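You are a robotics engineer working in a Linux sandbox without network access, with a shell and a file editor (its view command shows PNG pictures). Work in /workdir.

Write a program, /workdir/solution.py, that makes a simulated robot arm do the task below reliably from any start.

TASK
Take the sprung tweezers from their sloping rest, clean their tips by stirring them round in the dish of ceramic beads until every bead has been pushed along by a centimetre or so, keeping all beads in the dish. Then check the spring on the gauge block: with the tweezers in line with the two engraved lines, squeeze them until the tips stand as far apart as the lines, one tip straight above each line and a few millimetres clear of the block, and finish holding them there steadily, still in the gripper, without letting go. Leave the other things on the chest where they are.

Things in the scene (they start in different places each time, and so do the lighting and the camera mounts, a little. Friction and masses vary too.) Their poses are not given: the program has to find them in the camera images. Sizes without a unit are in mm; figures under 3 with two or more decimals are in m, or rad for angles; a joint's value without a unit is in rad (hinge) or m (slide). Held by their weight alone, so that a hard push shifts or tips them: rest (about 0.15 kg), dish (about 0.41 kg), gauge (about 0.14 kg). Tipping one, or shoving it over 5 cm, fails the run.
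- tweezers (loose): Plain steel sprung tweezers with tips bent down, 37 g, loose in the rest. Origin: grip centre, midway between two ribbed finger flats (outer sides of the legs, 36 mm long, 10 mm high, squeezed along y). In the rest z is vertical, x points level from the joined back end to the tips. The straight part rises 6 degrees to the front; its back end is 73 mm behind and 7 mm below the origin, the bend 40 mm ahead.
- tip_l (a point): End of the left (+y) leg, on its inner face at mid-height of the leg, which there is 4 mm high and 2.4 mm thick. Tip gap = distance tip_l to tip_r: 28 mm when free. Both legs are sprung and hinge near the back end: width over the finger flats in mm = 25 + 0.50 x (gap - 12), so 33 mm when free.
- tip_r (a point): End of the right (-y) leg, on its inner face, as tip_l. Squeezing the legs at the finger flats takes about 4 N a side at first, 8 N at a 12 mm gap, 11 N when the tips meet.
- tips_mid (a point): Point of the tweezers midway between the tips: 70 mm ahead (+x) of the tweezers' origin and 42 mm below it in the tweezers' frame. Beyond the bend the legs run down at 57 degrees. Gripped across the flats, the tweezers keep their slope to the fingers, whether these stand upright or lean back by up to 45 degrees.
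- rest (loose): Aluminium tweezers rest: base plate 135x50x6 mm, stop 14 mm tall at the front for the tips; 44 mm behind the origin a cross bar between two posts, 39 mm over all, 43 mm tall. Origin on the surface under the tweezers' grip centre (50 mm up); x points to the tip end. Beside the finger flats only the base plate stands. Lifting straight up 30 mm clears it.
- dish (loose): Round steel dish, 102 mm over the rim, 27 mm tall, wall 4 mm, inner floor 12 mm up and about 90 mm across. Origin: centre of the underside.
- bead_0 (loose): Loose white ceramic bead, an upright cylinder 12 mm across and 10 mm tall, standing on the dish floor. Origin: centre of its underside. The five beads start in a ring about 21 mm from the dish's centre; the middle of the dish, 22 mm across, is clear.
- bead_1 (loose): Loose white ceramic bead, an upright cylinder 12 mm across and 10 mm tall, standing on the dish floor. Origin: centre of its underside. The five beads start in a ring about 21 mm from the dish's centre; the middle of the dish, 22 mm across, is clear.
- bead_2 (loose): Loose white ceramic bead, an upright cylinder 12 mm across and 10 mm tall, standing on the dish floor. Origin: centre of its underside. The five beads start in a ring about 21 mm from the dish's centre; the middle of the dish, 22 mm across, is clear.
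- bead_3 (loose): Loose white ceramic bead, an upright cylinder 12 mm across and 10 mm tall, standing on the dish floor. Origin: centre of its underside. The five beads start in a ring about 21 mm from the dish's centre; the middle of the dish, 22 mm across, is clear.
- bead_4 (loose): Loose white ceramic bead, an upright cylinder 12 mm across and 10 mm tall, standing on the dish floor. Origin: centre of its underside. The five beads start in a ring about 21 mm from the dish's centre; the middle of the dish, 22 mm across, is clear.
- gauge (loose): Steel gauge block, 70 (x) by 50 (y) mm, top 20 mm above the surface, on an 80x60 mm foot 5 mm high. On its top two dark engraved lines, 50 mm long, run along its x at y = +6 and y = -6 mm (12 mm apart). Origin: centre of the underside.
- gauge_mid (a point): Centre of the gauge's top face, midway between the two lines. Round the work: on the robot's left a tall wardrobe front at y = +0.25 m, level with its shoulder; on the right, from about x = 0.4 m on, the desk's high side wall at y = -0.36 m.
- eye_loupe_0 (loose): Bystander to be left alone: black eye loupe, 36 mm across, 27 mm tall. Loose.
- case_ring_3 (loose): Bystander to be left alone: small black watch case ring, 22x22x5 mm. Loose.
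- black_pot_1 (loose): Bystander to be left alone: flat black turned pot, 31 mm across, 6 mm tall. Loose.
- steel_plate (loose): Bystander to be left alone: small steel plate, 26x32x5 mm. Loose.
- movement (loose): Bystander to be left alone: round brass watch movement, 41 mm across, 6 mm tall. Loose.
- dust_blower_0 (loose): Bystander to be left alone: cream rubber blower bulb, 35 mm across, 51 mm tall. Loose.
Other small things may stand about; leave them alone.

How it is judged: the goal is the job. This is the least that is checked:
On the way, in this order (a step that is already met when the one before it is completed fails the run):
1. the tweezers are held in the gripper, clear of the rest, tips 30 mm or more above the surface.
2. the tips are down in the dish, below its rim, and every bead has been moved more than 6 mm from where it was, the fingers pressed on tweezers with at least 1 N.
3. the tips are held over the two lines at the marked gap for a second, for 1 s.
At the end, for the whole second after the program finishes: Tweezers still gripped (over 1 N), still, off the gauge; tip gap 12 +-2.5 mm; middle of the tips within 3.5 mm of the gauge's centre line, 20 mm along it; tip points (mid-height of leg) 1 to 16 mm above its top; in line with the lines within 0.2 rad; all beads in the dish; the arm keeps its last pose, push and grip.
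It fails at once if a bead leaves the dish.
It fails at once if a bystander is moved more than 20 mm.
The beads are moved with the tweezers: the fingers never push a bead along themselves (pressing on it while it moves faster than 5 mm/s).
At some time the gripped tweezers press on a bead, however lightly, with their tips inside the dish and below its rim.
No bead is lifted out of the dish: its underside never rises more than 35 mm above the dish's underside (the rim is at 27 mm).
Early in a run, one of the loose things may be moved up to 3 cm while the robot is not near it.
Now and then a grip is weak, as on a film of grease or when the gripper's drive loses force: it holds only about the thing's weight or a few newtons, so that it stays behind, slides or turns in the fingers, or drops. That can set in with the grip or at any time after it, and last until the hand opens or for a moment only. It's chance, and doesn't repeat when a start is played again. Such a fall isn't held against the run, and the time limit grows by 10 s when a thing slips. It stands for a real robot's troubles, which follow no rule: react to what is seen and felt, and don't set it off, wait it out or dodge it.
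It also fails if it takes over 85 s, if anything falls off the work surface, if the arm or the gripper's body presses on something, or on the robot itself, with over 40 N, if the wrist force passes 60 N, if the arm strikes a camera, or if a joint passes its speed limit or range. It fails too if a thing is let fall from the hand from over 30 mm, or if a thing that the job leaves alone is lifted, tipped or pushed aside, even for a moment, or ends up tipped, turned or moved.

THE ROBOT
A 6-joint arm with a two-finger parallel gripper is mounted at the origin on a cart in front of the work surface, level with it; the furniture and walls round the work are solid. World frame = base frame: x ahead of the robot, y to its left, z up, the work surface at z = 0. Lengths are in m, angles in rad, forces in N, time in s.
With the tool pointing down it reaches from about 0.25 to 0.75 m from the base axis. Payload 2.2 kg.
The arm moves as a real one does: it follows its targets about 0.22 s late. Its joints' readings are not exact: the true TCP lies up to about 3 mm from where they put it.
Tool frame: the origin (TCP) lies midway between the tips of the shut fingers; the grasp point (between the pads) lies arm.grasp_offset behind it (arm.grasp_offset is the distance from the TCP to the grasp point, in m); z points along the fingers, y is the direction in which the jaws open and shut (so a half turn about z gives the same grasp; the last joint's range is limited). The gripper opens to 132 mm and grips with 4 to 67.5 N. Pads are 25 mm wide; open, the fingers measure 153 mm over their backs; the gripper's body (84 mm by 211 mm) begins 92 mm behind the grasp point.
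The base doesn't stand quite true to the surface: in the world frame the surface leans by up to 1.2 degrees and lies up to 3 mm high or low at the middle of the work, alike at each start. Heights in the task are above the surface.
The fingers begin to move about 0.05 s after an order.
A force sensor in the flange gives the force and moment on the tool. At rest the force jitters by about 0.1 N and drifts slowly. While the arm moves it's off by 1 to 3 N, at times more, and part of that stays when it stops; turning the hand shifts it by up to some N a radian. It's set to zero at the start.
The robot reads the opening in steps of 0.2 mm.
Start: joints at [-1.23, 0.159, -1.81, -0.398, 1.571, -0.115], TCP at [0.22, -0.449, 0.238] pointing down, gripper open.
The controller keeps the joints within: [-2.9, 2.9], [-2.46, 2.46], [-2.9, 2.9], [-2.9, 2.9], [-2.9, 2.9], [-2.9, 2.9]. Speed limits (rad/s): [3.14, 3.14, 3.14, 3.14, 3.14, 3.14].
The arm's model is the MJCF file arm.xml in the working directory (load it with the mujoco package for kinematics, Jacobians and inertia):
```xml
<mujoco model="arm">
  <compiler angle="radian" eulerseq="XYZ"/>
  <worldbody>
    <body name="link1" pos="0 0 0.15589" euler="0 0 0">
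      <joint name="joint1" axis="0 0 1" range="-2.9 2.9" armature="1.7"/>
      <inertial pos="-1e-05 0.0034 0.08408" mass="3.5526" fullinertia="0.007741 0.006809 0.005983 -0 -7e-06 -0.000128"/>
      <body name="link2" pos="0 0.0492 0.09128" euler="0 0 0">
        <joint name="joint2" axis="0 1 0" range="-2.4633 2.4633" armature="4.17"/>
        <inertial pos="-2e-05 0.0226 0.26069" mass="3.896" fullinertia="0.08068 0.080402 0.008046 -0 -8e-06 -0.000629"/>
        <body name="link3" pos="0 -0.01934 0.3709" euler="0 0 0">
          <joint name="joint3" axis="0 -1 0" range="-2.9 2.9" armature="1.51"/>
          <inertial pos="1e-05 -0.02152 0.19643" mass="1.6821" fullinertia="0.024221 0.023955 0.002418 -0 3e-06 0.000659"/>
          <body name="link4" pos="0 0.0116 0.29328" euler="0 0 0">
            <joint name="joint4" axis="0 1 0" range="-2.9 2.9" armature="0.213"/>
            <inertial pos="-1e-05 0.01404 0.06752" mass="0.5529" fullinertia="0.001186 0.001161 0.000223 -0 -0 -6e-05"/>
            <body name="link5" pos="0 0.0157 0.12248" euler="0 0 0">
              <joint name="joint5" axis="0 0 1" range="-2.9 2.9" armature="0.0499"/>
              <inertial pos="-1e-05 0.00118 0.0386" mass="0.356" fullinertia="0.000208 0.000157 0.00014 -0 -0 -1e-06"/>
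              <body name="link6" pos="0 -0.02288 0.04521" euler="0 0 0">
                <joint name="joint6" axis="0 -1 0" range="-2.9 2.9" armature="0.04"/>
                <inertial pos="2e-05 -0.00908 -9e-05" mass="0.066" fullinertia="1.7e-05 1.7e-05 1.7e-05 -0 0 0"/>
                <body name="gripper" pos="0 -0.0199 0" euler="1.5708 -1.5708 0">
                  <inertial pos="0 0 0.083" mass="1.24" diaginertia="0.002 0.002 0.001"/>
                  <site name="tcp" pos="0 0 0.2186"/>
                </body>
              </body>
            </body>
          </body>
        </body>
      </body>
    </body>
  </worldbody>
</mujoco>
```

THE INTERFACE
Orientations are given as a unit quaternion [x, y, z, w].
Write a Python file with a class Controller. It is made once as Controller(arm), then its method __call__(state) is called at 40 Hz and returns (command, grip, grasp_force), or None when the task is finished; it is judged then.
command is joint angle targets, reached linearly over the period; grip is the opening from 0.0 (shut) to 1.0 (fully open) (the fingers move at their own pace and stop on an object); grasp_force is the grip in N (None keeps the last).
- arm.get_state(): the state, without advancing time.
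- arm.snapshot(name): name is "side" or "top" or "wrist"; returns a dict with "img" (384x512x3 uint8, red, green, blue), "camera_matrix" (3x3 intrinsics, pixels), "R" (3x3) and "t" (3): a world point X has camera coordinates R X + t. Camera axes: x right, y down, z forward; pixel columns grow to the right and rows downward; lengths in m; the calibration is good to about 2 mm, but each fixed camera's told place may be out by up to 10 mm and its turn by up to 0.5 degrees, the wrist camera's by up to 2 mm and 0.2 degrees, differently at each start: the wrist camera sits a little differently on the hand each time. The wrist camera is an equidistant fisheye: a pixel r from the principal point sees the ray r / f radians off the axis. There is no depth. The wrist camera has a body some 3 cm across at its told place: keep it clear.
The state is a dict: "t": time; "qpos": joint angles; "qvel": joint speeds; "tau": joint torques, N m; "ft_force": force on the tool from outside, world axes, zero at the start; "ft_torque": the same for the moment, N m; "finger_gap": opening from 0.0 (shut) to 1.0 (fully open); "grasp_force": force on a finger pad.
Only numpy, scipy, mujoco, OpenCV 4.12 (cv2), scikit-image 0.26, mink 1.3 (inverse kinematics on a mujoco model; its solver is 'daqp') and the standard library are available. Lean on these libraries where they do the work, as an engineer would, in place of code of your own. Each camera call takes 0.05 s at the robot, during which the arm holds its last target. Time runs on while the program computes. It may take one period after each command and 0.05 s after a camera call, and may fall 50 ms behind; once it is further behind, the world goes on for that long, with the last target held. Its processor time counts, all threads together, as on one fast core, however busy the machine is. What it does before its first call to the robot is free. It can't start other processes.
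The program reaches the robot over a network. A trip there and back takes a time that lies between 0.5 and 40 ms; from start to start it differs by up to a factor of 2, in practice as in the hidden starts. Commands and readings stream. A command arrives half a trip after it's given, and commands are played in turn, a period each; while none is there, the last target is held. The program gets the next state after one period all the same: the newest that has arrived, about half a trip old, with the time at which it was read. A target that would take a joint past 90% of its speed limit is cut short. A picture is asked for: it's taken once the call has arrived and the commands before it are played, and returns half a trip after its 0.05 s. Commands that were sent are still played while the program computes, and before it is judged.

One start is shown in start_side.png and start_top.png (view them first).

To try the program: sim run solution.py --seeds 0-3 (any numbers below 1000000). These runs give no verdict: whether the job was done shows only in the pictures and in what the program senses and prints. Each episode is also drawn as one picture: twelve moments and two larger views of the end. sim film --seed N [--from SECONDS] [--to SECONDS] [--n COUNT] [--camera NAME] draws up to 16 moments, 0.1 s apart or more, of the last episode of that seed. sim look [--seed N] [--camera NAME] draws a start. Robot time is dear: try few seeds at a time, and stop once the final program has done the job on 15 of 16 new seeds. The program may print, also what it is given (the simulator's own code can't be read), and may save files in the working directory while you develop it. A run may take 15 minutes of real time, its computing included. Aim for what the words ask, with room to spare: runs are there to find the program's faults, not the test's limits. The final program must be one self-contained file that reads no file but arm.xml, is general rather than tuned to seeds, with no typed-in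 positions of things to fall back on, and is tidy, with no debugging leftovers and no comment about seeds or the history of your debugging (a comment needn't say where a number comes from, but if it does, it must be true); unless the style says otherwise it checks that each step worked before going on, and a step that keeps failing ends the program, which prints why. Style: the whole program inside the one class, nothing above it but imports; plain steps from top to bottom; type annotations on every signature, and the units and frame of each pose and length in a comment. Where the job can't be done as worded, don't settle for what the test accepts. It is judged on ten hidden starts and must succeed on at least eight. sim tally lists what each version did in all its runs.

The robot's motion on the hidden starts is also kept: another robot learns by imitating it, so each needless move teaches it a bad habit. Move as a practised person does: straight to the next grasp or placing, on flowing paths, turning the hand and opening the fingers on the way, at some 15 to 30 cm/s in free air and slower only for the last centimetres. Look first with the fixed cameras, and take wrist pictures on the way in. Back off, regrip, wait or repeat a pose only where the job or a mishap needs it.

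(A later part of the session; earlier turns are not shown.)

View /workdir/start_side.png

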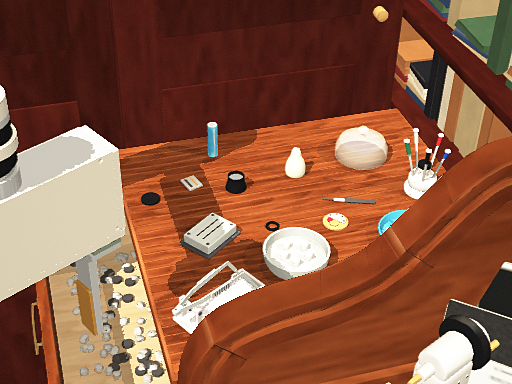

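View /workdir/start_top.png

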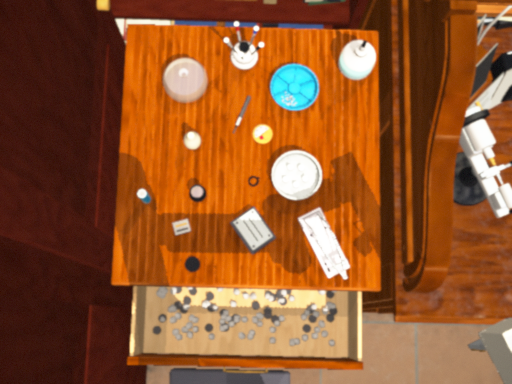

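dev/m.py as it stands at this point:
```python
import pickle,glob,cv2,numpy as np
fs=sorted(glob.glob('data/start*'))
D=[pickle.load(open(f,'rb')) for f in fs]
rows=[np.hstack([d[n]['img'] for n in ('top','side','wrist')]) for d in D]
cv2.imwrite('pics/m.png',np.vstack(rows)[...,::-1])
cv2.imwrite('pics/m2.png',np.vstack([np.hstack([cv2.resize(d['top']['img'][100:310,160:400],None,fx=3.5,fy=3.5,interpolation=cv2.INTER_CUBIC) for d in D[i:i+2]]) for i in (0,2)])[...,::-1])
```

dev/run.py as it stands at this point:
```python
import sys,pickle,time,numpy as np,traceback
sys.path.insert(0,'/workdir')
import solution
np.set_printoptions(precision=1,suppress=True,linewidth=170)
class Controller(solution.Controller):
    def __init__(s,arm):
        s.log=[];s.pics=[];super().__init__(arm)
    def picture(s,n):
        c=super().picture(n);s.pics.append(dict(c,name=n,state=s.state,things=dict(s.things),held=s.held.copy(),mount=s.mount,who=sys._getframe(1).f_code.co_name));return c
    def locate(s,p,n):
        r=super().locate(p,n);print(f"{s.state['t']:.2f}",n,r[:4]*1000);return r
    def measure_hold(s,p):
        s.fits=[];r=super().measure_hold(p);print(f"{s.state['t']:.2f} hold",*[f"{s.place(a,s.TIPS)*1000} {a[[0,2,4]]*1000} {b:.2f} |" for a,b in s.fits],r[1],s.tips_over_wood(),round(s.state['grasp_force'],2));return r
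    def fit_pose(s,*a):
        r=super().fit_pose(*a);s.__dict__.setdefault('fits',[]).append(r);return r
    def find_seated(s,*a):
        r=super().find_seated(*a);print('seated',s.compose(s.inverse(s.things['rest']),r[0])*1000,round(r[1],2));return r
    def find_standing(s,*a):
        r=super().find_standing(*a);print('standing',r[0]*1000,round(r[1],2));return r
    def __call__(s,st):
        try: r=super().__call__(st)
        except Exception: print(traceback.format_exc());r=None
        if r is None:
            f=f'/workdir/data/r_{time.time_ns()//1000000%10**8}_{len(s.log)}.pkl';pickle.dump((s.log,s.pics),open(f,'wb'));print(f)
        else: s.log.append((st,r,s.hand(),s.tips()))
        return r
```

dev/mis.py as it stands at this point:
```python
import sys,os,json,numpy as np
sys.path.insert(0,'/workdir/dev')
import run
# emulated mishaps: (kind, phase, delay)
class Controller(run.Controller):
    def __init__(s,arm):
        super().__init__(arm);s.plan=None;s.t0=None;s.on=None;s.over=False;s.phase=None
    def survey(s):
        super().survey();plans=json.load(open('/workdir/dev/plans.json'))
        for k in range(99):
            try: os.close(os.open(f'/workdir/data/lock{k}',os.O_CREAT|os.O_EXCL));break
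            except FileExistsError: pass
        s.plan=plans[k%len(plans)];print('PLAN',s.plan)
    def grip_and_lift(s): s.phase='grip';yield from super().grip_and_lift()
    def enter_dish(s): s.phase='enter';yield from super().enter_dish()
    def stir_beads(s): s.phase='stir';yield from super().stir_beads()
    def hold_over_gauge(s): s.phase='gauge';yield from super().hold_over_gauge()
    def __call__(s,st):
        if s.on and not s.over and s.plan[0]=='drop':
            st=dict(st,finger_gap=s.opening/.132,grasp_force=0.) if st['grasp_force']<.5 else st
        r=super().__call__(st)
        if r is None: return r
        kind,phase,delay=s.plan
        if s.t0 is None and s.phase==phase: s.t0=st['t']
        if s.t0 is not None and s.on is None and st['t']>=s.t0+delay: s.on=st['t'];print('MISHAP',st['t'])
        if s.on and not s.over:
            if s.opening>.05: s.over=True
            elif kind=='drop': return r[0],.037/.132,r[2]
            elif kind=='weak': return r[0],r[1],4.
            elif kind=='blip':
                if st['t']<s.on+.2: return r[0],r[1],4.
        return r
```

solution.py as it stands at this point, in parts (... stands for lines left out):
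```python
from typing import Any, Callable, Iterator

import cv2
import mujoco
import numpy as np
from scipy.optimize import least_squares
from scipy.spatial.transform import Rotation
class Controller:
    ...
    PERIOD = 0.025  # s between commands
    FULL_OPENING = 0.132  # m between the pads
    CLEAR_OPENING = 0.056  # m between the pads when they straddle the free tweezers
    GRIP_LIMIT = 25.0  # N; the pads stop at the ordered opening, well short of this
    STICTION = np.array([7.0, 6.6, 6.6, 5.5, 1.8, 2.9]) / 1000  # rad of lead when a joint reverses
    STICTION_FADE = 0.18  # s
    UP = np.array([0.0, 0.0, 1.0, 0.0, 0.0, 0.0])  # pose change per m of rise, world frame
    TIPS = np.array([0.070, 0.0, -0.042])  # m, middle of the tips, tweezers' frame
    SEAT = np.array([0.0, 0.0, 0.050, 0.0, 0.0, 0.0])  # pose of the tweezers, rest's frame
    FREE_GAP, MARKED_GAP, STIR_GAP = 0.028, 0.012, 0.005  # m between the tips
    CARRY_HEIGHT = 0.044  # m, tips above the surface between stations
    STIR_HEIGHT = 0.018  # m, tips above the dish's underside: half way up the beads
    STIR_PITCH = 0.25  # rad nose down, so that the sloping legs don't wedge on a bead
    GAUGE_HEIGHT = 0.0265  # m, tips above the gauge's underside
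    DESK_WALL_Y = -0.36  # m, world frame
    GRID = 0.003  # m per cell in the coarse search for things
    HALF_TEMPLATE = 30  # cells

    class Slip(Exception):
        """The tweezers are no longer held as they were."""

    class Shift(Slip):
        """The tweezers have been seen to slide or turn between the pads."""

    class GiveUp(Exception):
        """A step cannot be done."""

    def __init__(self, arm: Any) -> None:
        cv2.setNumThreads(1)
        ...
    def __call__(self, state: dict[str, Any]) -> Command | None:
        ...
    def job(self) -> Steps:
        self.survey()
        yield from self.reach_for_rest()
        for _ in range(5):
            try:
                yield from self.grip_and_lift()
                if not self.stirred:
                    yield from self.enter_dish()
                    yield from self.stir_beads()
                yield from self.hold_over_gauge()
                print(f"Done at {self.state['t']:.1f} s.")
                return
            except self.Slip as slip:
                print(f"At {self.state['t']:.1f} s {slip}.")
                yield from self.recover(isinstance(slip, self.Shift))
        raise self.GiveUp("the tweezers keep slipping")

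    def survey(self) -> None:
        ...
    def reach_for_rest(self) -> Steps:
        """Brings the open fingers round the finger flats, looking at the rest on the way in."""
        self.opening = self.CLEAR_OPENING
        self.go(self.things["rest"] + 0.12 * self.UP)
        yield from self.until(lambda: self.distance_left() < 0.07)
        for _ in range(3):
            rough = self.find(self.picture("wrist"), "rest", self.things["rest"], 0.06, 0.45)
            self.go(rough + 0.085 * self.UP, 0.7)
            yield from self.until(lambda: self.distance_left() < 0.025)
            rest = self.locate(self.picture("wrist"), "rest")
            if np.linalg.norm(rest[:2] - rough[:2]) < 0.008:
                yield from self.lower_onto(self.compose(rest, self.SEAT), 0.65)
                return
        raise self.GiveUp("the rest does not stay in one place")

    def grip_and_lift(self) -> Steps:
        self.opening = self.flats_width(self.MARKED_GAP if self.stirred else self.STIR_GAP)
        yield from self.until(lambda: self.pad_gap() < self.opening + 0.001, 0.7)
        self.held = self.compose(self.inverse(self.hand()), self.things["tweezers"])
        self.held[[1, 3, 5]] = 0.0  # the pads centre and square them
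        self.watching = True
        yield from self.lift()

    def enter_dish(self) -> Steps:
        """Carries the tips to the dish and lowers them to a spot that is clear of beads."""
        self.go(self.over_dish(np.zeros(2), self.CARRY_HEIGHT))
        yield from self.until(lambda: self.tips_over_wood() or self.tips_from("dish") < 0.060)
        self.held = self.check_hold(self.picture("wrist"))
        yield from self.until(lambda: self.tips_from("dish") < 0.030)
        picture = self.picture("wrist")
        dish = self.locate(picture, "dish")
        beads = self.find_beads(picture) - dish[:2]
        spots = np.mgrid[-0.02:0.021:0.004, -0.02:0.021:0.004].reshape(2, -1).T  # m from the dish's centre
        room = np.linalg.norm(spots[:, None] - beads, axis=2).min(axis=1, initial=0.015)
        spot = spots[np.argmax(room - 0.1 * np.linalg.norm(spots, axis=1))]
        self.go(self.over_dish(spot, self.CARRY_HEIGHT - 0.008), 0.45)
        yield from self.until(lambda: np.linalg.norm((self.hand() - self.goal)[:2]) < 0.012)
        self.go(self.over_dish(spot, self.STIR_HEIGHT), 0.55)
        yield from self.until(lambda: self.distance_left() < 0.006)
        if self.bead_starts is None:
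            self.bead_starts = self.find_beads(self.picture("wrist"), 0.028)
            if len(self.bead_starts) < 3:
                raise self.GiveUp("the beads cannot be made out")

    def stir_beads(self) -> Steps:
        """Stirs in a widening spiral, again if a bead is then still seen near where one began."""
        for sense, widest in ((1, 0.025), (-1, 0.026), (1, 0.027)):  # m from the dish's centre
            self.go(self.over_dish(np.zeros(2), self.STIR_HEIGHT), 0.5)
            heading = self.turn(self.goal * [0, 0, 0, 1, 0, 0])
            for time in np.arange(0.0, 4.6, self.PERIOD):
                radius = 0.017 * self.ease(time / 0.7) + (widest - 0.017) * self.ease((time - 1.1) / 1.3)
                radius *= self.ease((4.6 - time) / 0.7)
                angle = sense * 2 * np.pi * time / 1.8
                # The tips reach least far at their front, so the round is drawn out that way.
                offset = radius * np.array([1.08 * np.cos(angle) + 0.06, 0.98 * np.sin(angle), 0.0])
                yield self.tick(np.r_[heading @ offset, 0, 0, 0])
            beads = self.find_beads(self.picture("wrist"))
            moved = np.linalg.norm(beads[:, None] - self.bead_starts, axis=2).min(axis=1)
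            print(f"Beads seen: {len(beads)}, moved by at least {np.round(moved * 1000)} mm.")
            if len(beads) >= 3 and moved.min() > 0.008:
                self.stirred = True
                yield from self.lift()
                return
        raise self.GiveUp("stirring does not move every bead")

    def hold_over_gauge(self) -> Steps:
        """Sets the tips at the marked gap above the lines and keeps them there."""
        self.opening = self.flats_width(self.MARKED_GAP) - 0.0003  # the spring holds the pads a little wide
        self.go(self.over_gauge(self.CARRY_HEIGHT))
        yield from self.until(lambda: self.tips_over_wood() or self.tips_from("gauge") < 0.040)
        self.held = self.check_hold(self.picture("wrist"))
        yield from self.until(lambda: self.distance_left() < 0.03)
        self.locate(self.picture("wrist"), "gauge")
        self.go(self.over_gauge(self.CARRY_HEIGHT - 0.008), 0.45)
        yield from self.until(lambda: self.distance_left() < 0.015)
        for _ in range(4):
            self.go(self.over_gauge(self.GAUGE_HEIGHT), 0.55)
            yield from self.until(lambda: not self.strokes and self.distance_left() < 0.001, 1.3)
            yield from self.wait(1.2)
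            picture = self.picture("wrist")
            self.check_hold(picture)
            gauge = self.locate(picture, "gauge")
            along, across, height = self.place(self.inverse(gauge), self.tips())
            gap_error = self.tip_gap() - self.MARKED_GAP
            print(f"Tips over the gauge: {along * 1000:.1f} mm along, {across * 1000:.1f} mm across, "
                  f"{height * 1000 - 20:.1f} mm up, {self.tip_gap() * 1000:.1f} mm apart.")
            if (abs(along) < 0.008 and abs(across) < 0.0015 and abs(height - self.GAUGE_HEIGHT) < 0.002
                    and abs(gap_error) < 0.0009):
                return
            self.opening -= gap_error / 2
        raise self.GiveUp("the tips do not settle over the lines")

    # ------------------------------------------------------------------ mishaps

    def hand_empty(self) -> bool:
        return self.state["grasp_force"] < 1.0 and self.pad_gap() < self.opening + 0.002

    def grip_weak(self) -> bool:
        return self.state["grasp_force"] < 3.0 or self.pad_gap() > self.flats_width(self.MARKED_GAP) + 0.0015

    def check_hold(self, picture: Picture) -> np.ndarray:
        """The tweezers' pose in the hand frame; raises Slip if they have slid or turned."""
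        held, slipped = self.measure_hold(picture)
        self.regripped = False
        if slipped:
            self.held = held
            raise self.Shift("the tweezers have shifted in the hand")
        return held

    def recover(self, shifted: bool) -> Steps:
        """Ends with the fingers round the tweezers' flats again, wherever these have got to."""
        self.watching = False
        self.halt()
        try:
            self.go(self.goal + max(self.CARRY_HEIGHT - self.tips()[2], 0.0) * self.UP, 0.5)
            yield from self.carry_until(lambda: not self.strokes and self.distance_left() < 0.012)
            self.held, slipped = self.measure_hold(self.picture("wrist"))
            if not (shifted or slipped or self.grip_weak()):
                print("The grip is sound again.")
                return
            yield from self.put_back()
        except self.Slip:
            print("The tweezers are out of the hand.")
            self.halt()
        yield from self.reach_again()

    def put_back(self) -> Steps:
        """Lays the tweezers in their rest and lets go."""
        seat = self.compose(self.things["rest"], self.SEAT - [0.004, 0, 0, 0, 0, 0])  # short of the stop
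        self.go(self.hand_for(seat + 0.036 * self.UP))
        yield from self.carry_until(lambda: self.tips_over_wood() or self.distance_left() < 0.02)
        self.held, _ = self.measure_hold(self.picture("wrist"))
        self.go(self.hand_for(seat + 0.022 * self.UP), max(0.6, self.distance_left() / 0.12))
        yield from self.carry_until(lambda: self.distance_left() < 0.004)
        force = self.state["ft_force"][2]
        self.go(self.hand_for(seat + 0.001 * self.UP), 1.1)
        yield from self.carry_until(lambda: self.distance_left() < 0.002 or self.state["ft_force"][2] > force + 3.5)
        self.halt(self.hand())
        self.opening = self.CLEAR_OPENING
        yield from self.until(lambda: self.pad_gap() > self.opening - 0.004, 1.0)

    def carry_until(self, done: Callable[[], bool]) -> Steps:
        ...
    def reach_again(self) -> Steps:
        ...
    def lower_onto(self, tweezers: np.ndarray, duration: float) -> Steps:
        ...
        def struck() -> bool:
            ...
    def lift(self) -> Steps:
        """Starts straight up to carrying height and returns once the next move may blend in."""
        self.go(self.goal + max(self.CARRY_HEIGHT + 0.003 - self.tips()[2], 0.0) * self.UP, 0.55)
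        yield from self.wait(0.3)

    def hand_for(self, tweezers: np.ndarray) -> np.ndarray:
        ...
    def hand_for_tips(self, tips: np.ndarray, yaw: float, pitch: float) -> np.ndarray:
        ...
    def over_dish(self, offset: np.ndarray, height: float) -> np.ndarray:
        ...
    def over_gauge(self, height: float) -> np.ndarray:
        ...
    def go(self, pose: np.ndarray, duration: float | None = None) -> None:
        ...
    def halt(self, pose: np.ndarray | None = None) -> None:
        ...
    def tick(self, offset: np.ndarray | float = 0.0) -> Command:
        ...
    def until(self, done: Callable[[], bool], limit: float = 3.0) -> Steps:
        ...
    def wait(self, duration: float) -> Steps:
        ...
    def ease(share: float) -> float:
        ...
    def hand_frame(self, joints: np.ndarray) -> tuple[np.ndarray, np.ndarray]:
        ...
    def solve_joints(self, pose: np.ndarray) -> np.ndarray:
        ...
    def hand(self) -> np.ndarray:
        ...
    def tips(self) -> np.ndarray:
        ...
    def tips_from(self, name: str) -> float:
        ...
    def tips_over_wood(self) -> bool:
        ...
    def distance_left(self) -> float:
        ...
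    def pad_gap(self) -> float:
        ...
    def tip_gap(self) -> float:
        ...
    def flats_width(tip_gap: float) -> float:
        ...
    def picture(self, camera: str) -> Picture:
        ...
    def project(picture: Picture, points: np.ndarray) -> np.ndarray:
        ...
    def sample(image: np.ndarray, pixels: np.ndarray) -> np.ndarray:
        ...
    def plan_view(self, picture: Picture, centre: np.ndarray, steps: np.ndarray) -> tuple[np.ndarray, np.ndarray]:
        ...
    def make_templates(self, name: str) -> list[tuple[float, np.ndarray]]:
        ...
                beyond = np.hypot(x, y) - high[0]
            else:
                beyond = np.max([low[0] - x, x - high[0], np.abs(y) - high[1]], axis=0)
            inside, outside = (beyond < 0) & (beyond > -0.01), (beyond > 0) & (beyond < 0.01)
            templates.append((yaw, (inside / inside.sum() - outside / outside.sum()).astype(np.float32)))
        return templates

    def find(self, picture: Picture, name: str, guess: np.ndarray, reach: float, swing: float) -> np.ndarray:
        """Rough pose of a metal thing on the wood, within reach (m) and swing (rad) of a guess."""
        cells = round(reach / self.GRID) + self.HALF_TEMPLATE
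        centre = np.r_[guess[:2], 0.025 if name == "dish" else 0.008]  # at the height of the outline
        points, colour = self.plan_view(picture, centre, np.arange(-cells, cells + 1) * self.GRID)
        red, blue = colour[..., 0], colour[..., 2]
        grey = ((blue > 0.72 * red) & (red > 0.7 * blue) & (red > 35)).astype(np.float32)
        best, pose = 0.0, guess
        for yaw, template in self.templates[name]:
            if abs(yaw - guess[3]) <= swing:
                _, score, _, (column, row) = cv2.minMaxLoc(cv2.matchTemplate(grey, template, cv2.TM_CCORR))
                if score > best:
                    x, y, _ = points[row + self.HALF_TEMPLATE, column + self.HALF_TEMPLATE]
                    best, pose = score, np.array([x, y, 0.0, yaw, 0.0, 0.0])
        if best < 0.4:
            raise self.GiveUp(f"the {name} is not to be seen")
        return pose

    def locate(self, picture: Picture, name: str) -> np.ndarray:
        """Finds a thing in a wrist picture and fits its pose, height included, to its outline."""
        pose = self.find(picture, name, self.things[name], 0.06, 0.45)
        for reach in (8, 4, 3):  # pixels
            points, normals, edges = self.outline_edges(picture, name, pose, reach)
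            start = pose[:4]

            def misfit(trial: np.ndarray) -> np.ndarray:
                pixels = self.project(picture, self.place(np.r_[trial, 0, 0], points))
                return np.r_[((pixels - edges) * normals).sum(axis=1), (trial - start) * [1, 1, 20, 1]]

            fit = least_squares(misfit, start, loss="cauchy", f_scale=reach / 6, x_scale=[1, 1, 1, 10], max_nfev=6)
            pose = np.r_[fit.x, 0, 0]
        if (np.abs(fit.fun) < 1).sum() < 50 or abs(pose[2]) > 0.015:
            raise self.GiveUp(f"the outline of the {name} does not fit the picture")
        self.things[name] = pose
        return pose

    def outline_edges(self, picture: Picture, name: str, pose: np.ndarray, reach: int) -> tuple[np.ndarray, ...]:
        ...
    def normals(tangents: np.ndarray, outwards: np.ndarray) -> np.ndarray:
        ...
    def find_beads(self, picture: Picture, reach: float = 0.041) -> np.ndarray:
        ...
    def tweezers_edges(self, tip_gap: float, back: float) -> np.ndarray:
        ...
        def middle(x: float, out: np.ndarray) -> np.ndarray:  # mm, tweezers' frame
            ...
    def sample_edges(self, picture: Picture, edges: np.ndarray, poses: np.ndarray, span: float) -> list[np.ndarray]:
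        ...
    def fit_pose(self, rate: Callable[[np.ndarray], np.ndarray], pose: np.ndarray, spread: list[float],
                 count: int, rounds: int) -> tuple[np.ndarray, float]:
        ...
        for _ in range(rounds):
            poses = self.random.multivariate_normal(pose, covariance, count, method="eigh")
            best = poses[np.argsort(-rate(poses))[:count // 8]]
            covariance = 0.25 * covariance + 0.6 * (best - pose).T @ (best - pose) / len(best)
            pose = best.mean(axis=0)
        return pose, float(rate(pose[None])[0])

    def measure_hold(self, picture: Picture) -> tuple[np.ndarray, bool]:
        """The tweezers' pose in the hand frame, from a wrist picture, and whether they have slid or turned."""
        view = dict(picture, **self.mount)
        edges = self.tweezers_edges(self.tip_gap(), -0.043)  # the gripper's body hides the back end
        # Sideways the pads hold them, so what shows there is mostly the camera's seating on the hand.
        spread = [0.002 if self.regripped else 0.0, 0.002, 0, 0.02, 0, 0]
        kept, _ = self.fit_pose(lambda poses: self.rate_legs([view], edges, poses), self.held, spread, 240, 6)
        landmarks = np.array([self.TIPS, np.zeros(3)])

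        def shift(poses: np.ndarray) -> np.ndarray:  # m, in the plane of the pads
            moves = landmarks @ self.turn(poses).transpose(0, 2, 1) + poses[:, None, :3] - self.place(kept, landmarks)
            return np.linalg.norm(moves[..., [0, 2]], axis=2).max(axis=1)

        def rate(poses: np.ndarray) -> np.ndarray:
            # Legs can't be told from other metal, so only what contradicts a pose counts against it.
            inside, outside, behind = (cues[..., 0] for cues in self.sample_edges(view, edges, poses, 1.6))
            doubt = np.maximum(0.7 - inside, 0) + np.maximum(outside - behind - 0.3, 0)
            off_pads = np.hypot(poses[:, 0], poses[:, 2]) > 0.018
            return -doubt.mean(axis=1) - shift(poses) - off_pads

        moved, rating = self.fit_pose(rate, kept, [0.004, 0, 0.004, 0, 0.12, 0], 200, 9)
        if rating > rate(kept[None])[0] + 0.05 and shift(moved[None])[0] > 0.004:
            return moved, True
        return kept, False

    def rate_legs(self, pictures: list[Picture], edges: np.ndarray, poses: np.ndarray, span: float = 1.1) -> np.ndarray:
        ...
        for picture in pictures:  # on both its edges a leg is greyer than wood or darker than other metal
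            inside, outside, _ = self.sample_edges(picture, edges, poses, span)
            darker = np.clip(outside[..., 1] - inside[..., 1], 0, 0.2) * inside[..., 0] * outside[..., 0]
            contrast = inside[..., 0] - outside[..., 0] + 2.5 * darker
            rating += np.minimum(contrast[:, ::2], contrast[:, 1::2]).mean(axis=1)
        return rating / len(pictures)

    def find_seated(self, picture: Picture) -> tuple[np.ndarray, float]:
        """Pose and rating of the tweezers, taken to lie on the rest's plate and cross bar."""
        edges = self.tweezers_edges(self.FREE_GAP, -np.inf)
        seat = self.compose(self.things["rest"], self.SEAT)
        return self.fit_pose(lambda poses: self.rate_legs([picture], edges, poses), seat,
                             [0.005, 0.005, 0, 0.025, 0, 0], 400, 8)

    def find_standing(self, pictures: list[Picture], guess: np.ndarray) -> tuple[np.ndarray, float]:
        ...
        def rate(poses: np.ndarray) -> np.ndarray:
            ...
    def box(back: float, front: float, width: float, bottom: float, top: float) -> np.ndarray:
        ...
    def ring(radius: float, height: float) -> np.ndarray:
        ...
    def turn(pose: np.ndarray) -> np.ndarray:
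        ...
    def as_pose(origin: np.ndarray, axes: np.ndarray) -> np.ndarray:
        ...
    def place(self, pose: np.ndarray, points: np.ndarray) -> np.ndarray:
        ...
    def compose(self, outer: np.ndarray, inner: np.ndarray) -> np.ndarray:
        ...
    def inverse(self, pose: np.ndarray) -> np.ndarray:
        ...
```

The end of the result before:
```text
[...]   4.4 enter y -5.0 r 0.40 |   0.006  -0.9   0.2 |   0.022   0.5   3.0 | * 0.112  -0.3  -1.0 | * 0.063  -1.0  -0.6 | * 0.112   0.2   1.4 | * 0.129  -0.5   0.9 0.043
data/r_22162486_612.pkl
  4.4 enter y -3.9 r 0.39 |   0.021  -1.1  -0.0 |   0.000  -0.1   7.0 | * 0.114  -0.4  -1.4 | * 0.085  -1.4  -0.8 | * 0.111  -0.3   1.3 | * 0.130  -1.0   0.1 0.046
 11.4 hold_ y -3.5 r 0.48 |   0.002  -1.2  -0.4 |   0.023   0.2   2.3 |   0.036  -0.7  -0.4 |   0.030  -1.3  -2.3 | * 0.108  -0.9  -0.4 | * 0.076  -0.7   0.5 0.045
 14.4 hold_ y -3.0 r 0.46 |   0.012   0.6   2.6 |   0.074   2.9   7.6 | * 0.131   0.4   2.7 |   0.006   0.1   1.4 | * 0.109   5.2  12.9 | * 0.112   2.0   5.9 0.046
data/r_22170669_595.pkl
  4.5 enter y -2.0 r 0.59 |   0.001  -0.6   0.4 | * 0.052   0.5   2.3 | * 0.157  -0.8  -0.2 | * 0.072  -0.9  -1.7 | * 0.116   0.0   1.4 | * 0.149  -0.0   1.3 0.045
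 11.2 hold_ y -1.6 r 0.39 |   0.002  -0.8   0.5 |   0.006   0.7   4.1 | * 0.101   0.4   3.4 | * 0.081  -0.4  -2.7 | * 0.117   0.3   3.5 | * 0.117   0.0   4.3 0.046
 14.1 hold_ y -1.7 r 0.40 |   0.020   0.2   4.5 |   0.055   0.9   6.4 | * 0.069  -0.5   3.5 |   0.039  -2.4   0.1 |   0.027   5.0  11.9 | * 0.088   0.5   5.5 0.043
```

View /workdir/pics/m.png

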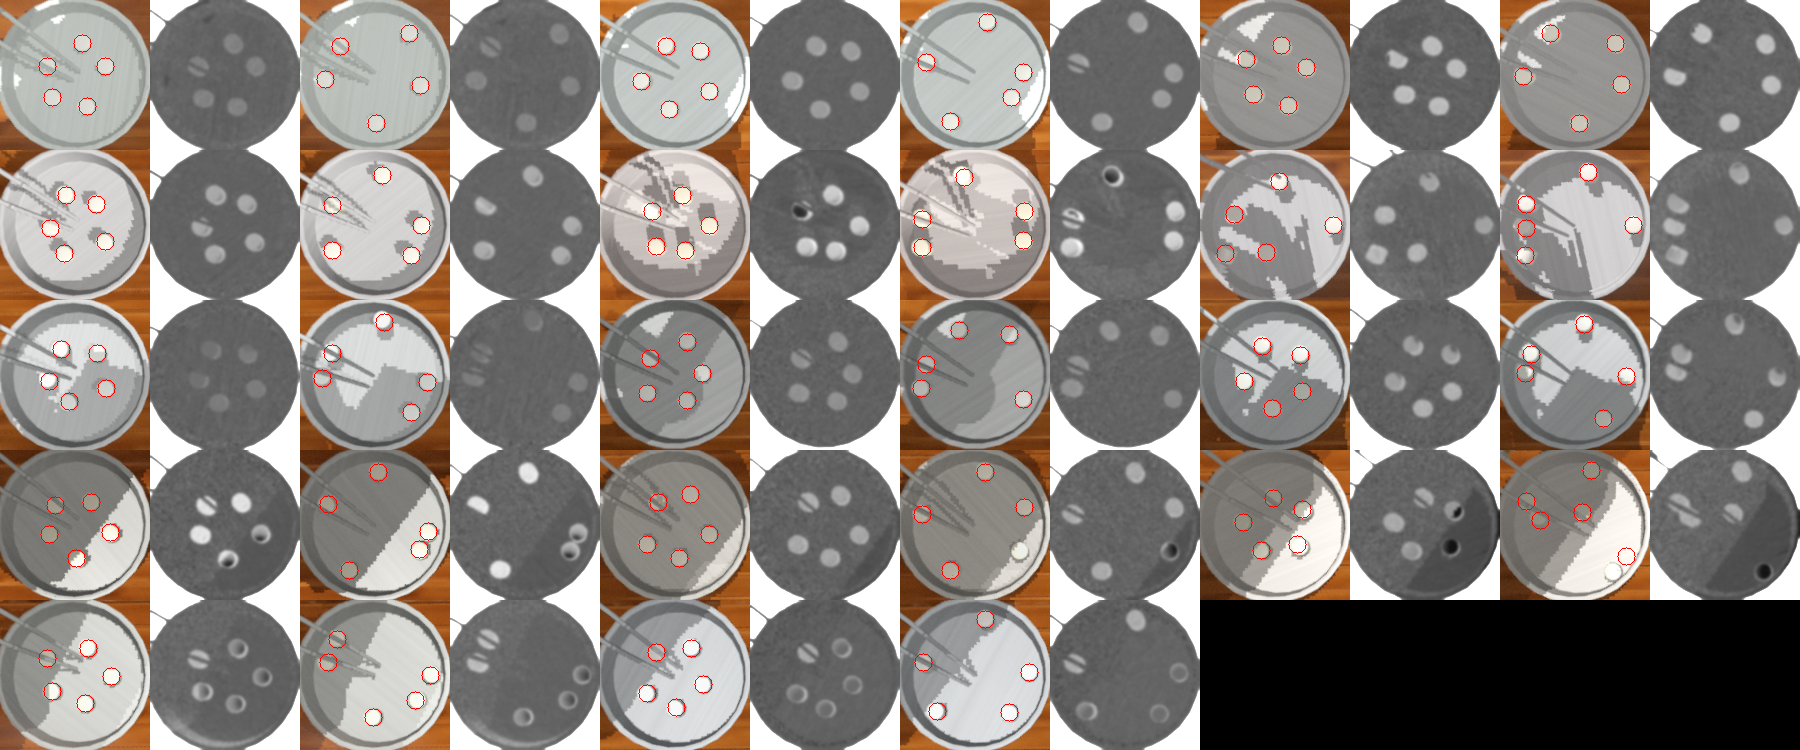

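```bash
cd /workdir; cat > dev/fs.py <<'E'
import sys,pickle,cv2,numpy as np
fs=sys.argv[1:];img=np.full((150*((len(fs)+1)//2),1900,3),255,'u1')
for n,f in enumerate(fs):
    L,P=pickle.load(open(f,'rb'));t=np.array([l[0]['t'] for l in L]);F=np.array([l[0]['grasp_force'] for l in L]);h=np.array([l[2] for l in L]);z=np.array([l[3][2] for l in L])
    k=t<17;t,F,h,z=t[k],F[k],h[k],z[k];x=(n%2)*950+t*55;y=150*(n//2)+145;v=np.linalg.norm(np.gradient(h[:,:3],t,axis=0),axis=1)
    cv2.line(img,(0,y),(1900,y),(200,200,200));cv2.putText(img,f[7:],(int(x[0])+400,y-135),0,.4,(0,0,0))
    for a,c in((F*11,(0,0,255)),(v*400,(255,0,0)),(z*800,(0,160,0))): cv2.polylines(img,[np.c_[x,y-a].astype('i4')],False,c)
cv2.imwrite('pics/m.png',img)
E
python dev/fs.py data/r_*
```

View /workdir/pics/m.png

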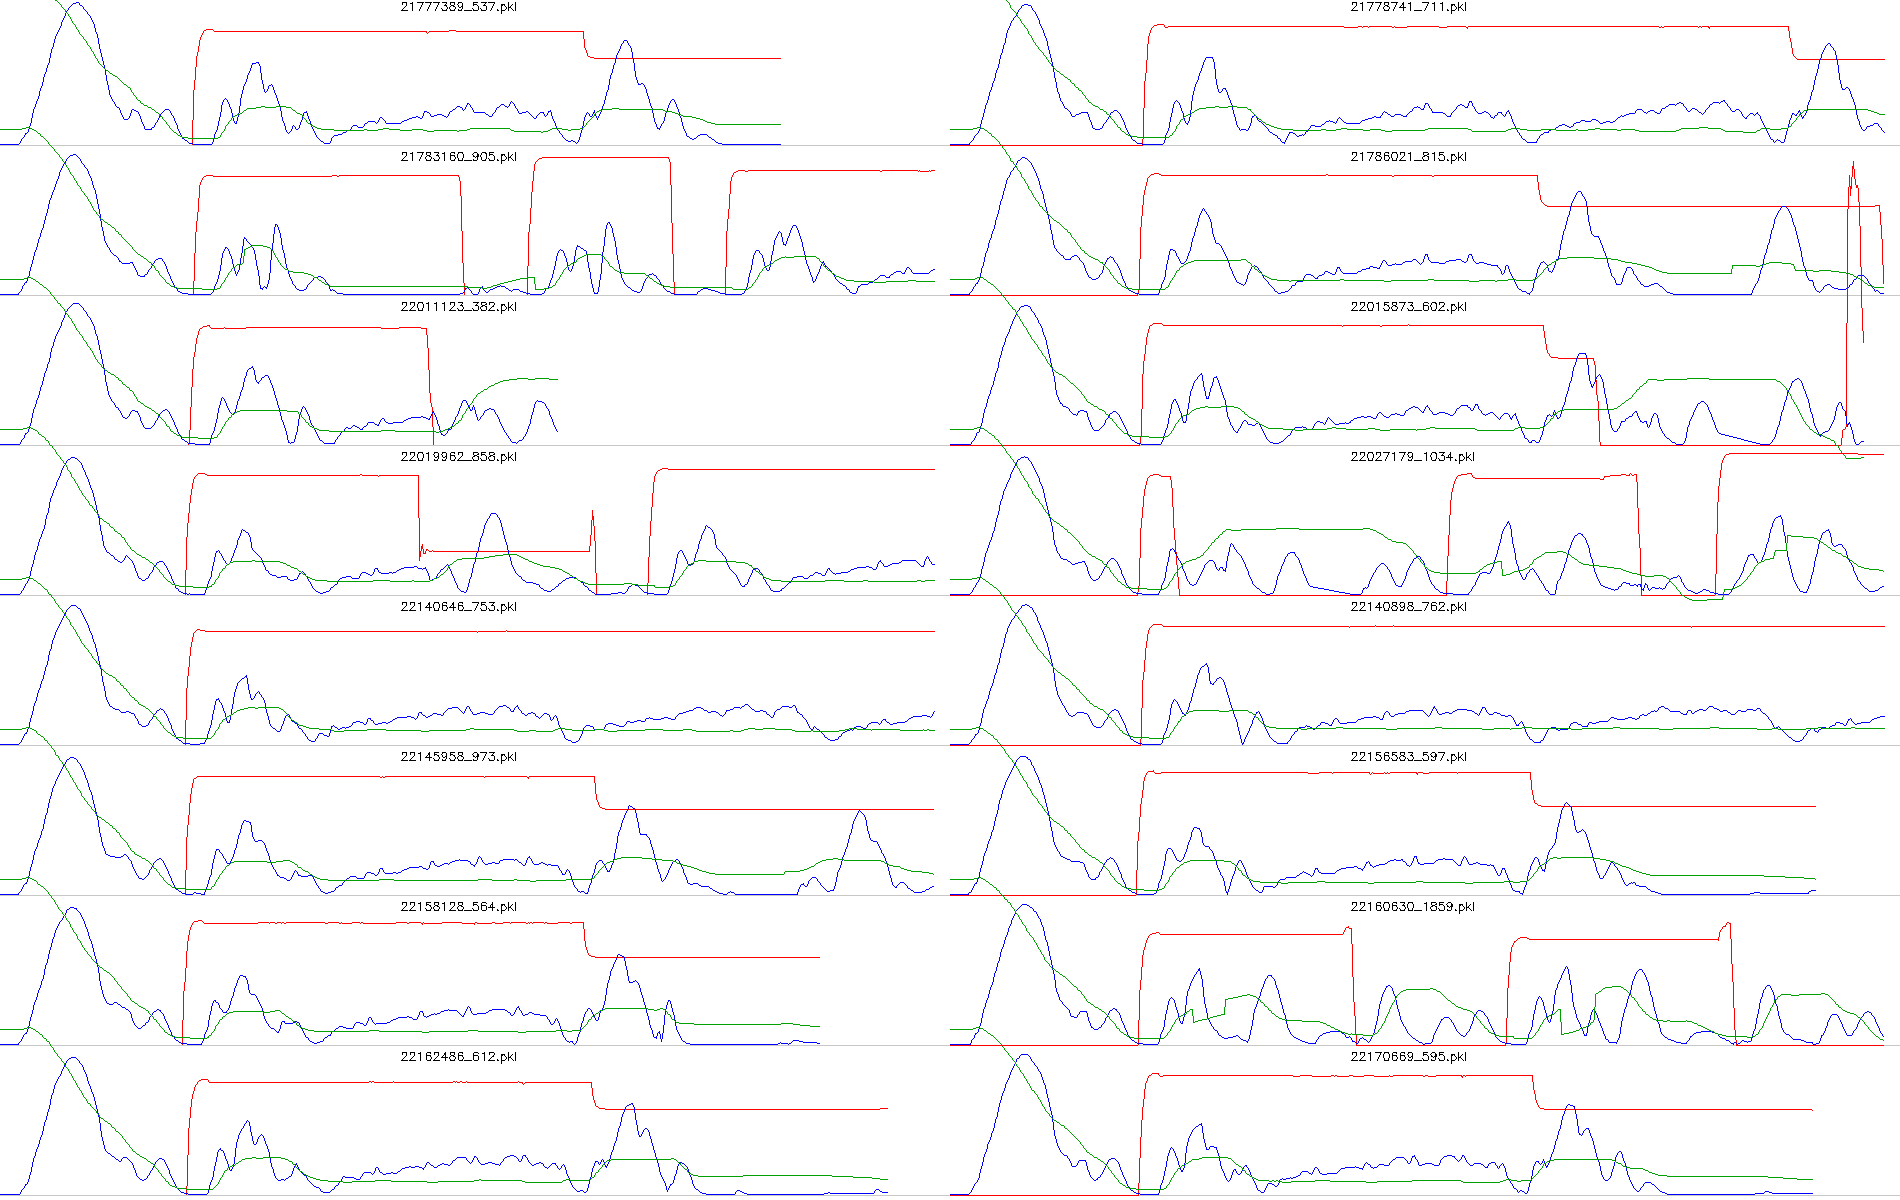

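```bash
cd /workdir; python - <<'E'
s=open('solution.py').read()
def rep(a,b):
    global s
    assert s.count(a)==1,a
    s=s.replace(a,b)
def between(a,b,new):
    global s
    i=s.index(a);j=s.index(b,i);s=s[:i]+new+s[j:]
rep("""                yield from self.grip_and_lift()
""","""                if not self.watching:
                    yield from self.grip_and_lift()
""")
rep("""                print("The grip is sound again.")
""","""                print("The grip is sound again.")
                self.watching = True
""")
between("    def grip_and_lift(","        self.held = self.compose(self.inverse",'''    def grip_and_lift(self) -> Steps:
        """Squeezes the legs to the gap wanted next, afresh if the hand lacks the force, and lifts."""
        for _ in range(3):
            self.opening = self.flats_width(self.MARKED_GAP if self.stirred else self.STIR_GAP)
            yield from self.until(lambda: self.pad_gap() < self.opening + 0.001, 0.7)
            if self.hand_empty():
                raise self.Slip("the fingers closed on nothing")
            if not self.grip_weak():
                break
            yield from self.let_go()
        else:
            raise self.GiveUp("the hand cannot squeeze the tweezers")
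''')
rep("""        self.opening = self.CLEAR_OPENING
        yield from self.until(lambda: self.pad_gap() > self.opening - 0.004, 1.0)
""","""        yield from self.let_go()

    def let_go(self) -> Steps:
        self.opening = self.CLEAR_OPENING
        yield from self.until(lambda: self.pad_gap() > self.opening - 0.004, 1.0)
""")
rep("self.pad_gap() > self.flats_width(self.MARKED_GAP) + 0.0015","self.pad_gap() > self.opening + 0.0018")
rep("""        try:
            self.go(self.goal + max(""","""        try:
            yield from self.carry_until(lambda: True)
            self.go(self.goal + max(""")
rep("""            rest = self.locate(self.picture("wrist"), "rest")
""","""            picture = self.picture("wrist")
            rest = self.locate(picture, "rest")
            self.glimpse(picture, "dish")
""")
rep("""        self.held = self.check_hold(self.picture("wrist"))
        yield from self.until(lambda: self.tips_from("dish") < 0.030)
""","""        picture = self.picture("wrist")
        self.held = self.check_hold(picture)
        self.glimpse(picture, "dish")
        self.go(self.over_dish(np.zeros(2), self.CARRY_HEIGHT), 0.55)
        yield from self.until(lambda: self.tips_from("dish") < 0.030)
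""")
rep("""            beads = self.find_beads(self.picture("wrist"))
""","""            picture = self.picture("wrist")
            self.glimpse(picture, "gauge")
            beads = self.find_beads(picture)
""")
between("""        self.held = self.check_hold(self.picture("wrist"))
        yield from self.until(lambda: self.distance_left() < 0.03)""","            gauge = self.locate(picture",'''        picture = self.picture("wrist")
        self.held = self.check_hold(picture)
        self.glimpse(picture, "gauge")
        self.go(self.over_gauge(self.CARRY_HEIGHT), 0.55)
        yield from self.until(lambda: self.distance_left() < 0.03)
        self.locate(self.picture("wrist"), "gauge")
        self.go(self.over_gauge(self.CARRY_HEIGHT - 0.008), 0.45)
        yield from self.until(lambda: self.distance_left() < 0.017)
        for _ in range(4):
            self.go(self.over_gauge(self.GAUGE_HEIGHT), 0.55)
            yield from self.until(lambda: not self.strokes and self.distance_left() < 0.0015, 1.3)
            squeeze = self.state["grasp_force"]
            yield from self.wait(1.2)
            if abs(self.state["grasp_force"] - squeeze) > 0.3:
                raise self.Shift("the pads felt the tweezers move")
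            picture = self.picture("wrist")
            self.check_hold(picture, 0.07)  # against the block the legs show less clearly
''')
rep("def check_hold(self, picture: Picture)","def check_hold(self, picture: Picture, margin: float = 0.05)")
rep("held, slipped = self.measure_hold(picture)","held, slipped = self.measure_hold(picture, margin)")
rep("def measure_hold(self, picture: Picture)","def measure_hold(self, picture: Picture, margin: float = 0.05)")
rep("""from a wrist picture, and whether they have slid or turned.\"\"\"""","""from a wrist picture, and whether they have slid or turned.

        They count as moved if another pose, over 4 mm away, rates better by the margin.
        \"\"\"""")
rep("[0] + 0.05 and","[0] + margin and")
rep('''        """The tweezers have been seen to slide''','''        """The tweezers have been seen or felt to slide''')
rep("swing: float) -> np.ndarray:","swing: float,\n             least: float = 0.4) -> np.ndarray:")
rep('''within reach (m) and swing (rad) of a guess."""''','''within reach (m) and swing (rad) of a guess.

        At least the given share of its outline must show.
        """''')
rep("if best < 0.4:","if best < least:")
rep('''    def locate(''','''    def glimpse(self, picture: Picture, name: str) -> None:
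        """Improves a thing's rough pose if a wrist picture happens to show enough of it."""
        with contextlib.suppress(self.GiveUp):
            self.things[name] = self.find(picture, name, self.things[name], 0.05, 0.3, 0.52)

    def locate(''')
rep("from typing import","import contextlib\nfrom typing import")
open('solution.py','w').write(s)
r=open('dev/run.py').read().replace("def measure_hold(s,p)","def measure_hold(s,p,*a)").replace("measure_hold(p)","measure_hold(p,*a)")
r=r.replace("    def find_seated","""    def glimpse(s,p,n):
        a=s.things[n];super().glimpse(p,n)
        if a is not s.things[n]: print('   glimpse',n,a[:2]*1000,s.things[n][:2]*1000)
    def find_seated""")
open('dev/run.py','w').write(r)
m=open('dev/mis.py').read().replace("            elif kind=='blip':","""            elif kind=='slide':
                if st['t']<s.on+.09: return r[0],.036/.132,r[2]
            elif kind=='blip':""")
open('dev/mis.py','w').write(m)
E
echo '[["drop","stir",2.0],["drop","enter",0.0],["blip","stir",1.5],["weak","grip",0.0],["drop","gauge",2.4]]' > dev/plans.json; rm -f data/lock*; mkdir -p data/old; mv data/r_* data/old; sim run dev/mis.py --seeds 33,36,37,13,12 | grep -v drawn
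```

```text
seed 33: ran (16.16 s, 0.05 s of it while the program computed)
  peaks (forces smoothed over 0.04 s; joint_speed as a share of its limit): {'wrist_N': 3.85, 'joint_speed': 0.35}
  printed:
    PLAN ['weak', 'grip', 0.0]
    2.32 rest [ 461.9 -192.6   -0.2  435.9]
    MISHAP 3.1917
    5.29 hold [ 70.4  -2.4 -41.5] [ 0.4  0.4 -0.5] 0.34 | [ 68.8  -2.4 -42.5] [ 1.2  3.2 54.6] -0.02 | False True 10.43
       glimpse dish [ 614. -148.] [ 617. -154.]
    5.65 dish [ 616.6 -152.8    0.5    5.1]
       glimpse gauge [503. -55.] [509. -40.]
    Beads seen: 5, moved by at least [16. 16. 24. 18. 19.] mm.
    12.26 hold [ 70.4  -2.  -41.5] [ 0.4  0.4 -0.5] 0.44 | [ 70.3  -2.  -38.9] [-0.   2.6 -7.1] -0.02 | False True 7.53
       glimpse gauge [509. -40.] [509. -37.]
    12.69 gauge [506.9 -38.7  -1.6 447.4]
    14.72 hold [ 70.4  -1.9 -41.5] [ 0.4  0.4 -0.5] 0.36 | [ 74.3  -1.9 -31.8] [  0.6   3.3 -96.5] -0.04 | False False 7.53
    14.72 gauge [507.3 -39.4  -1.7 450.2]
    Tips over the gauge: -0.0 mm along, 0.9 mm across, 6.6 mm up, 11.7 mm apart.
    Done at 14.7 s.
    /workdir/data/r_22327292_558.pkl
seed 36: ran (25.42 s, 0.88 s of it while the program computed)
  peaks (forces smoothed over 0.04 s; joint_speed as a share of its limit): {'wrist_N': 10.55, 'joint_speed': 0.46}
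  printed:
    PLAN ['drop', 'stir', 2.0]
    2.30 rest [ 451.7 -197.8   -1.2  500.6]
    4.41 hold [ 69.8  -3.9 -42.6] [-0.2 -0.5  0.6] 0.39 | [ 68.7  -3.9 -42.6] [-0.7  0.4 14.1] -0.02 | False True 10.25
       glimpse dish [ 611. -166.] [ 617. -166.]
    4.78 dish [ 616.8 -165.    -0.9   25.9]
    MISHAP 7.6
    At 7.7 s the grip gave way.
    The tweezers are out of the hand.
    seated [-0.2  3.  50.  35.6  0.   0. ] 0.05
    standing [ 569.6 -177.    34.6  447.2 -307.6  -19.6] 0.43
    14.87 hold [ 66.9  -4.2 -47.3] [-2.9 -4.9  5. ] 0.41 | [ 66.4  -4.2 -48.2] [-2.1 -4.  33.1] -0.01 | False False 9.34
       glimpse dish [ 616.8 -165. ] [ 622.8 -162. ]
    14.87 dish [ 621.  -163.4   -0.1    5. ]
       glimpse gauge [503. -52.] [509. -73.]
    Beads seen: 5, moved by at least [14. 20. 17. 19. 17.] mm.
    21.63 hold [ 66.9  -3.8 -47.3] [-2.9 -4.9  5. ] 0.44 | [ 66.2  -3.8 -54.7] [ -2.8 -11.   24.7] -0.01 | False True 7.76
       glimpse gauge [509. -73.] [512. -73.]
    21.97 gauge [509.4 -73.3  -2.5 559.2]
    24.02 hold [ 66.9  -4.5 -47.3] [-2.9 -4.9  5. ] 0.49 | [ 67.4  -4.5 -47. ] [-2.8 -5.3 -4.9] -0.02 | False False 7.76
    24.02 gauge [509.5 -73.4  -2.2 560.5]
    Tips over the gauge: -0.0 mm along, 0.1 mm across, 6.2 mm up, 11.7 mm apart.
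    Done at 24.0 s.
    /workdir/data/r_22332080_881.pkl
seed 37: ran (18.56 s, 0.05 s of it while the program computed)
  peaks (forces smoothed over 0.04 s; joint_speed as a share of its limit): {'wrist_N': 1.81, 'joint_speed': 0.36}
  printed:
    PLAN ['blip', 'stir', 1.5]
    2.36 rest [ 468.8 -191.    -1.4  618.4]
       glimpse dish [ 620. -160.] [ 614. -166.]
    4.48 hold [ 69.3  -2.  -42.6] [-0.7 -0.5  0.5] 0.60 | [ 68.7  -2.  -42.3] [-1.2 -0.1  2.5] -0.03 | False True 10.82
       glimpse dish [ 614. -166.] [ 614. -166.]
    4.69 dish [ 613.  -165.4   -1.    19. ]
    MISHAP 7.0667
    At 7.1 s the grip gave way.
    7.64 hold [ 69.3  -1.9 -42.6] [-0.7 -0.5  0.5] 0.46 | [ 70.4  -1.9 -42.3] [ -0.4  -1.8 -21.2] -0.02 | False False 10.94
    The grip is sound again.
    7.64 hold [ 69.3  -1.9 -42.6] [-0.7 -0.5  0.5] 0.47 | [ 70.2  -1.9 -42.7] [-0.2 -1.3 -9.1] -0.02 | False False 10.94
       glimpse dish [ 613.  -165.4] [ 613.  -165.4]
    7.64 dish [ 612.8 -165.2   -0.9    8.7]
       glimpse gauge [500. -49.] [476. -67.]
    Beads seen: 5, moved by at least [18. 17. 21. 15. 26.] mm.
    14.63 hold [ 69.3  -1.4 -42.6] [-0.7 -0.5  0.5] 0.33 | [ 70.   -1.4 -40.5] [-0.2  1.1 -5.6] -0.02 | False True 7.85
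       glimpse gauge [476. -67.] [473. -67.]
    15.09 gauge [472.3 -66.   -3.4 645.8]
    17.12 hold [ 69.3  -1.7 -42.6] [-0.7 -0.5  0.5] 0.36 | [ 70.1  -1.7 -38. ] [0.5 4.6 8.1] -0.02 | False False 7.85
    17.12 gauge [472.3 -66.1  -3.  647.4]
    Tips over the gauge: 0.0 mm along, 0.1 mm across, 6.0 mm up, 11.7 mm apart.
    Done at 17.1 s.
    /workdir/data/r_22322961_646.pkl
seed 13: ran (18.65 s)
  peaks (forces smoothed over 0.04 s; joint_speed as a share of its limit): {'wrist_N': 2.05, 'joint_speed': 0.4}
  printed:
    PLAN ['drop', 'enter', 0.0]
    2.42 rest [ 475.3 -187.4   -0.1  442.3]
    MISHAP 3.925
    At 4.0 s the grip gave way.
    The tweezers are out of the hand.
    seated [-2.1  1.6 50.  35.7  0.   0. ] 0.36
    7.78 hold [ 70.1  -4.3 -42.6] [ 0.1 -0.5  0.8] 0.36 | [ 70.4  -4.4 -41.1] [ -1.   -1.6 -34.5] -0.01 | False True 10.64
    8.27 dish [ 647.2 -140.1    1.4   10.6]
       glimpse gauge [491. -31.] [479. -67.]
    Beads seen: 5, moved by at least [22. 20. 22. 15. 16.] mm.
    14.76 hold [ 70.1  -3.8 -42.6] [ 0.1 -0.5  0.8] 0.53 | [ 70.3  -3.8 -42.6] [ 0.1 -0.9 -4.4] -0.02 | False True 7.96
       glimpse gauge [479. -67.] [479. -67.]
    15.26 gauge [478.6 -67.4  -0.5 684.1]
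    17.26 hold [ 70.1  -3.8 -42.6] [ 0.1 -0.5  0.8] 0.42 | [ 70.6  -3.8 -42.6] [ 0.4 -0.9 -5. ] -0.02 | False False 7.96
    17.26 gauge [478.6 -67.3  -0.8 681.3]
    Tips over the gauge: -0.0 mm along, -0.1 mm across, 6.8 mm up, 11.7 mm apart.
    Done at 17.3 s.
    /workdir/data/r_22325958_656.pkl
seed 12: ran (17.76 s, 0.88 s of it while the program computed)
  peaks (forces smoothed over 0.04 s; joint_speed as a share of its limit): {'wrist_N': 1.86, 'joint_speed': 0.4}
  printed:
    PLAN ['drop', 'gauge', 2.4]
    2.38 rest [ 453.3 -183.5    1.2  408.1]
    4.49 hold [ 69.8  -2.1 -42.5] [-0.2 -0.5  0.7] 0.48 | [ 69.2  -2.1 -43.1] [-0.1  0.  16.2] -0.03 | False True 10.79
    5.00 dish [ 645.9 -142.7    1.2    6. ]
       glimpse gauge [494. -52.] [482. -49.]
    Beads seen: 5, moved by at least [21. 12. 16. 17.  9.] mm.
    11.58 hold [ 69.8  -1.7 -42.5] [-0.2 -0.5  0.7] 0.54 | [ 69.3  -1.7 -39.1] [-0.1  3.9 13.7] -0.02 | False True 7.76
       glimpse gauge [482. -49.] [482. -49.]
    12.09 gauge [482.  -51.3  -0.4 600.9]
    MISHAP 13.275
    At 13.4 s the grip gave way.
    The tweezers are out of the hand.
    seated [ 5.9 -1.5 50.   4.5  0.   0. ] 0.11
    standing [ 442.2  -71.6   55.8  595.9 -279.1   89.9] 0.15
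    Stopped at 15.5 s: the tweezers are not to be seen standing where their flats can be gripped.
    /workdir/data/r_22341737_583.pkl
5 run
```

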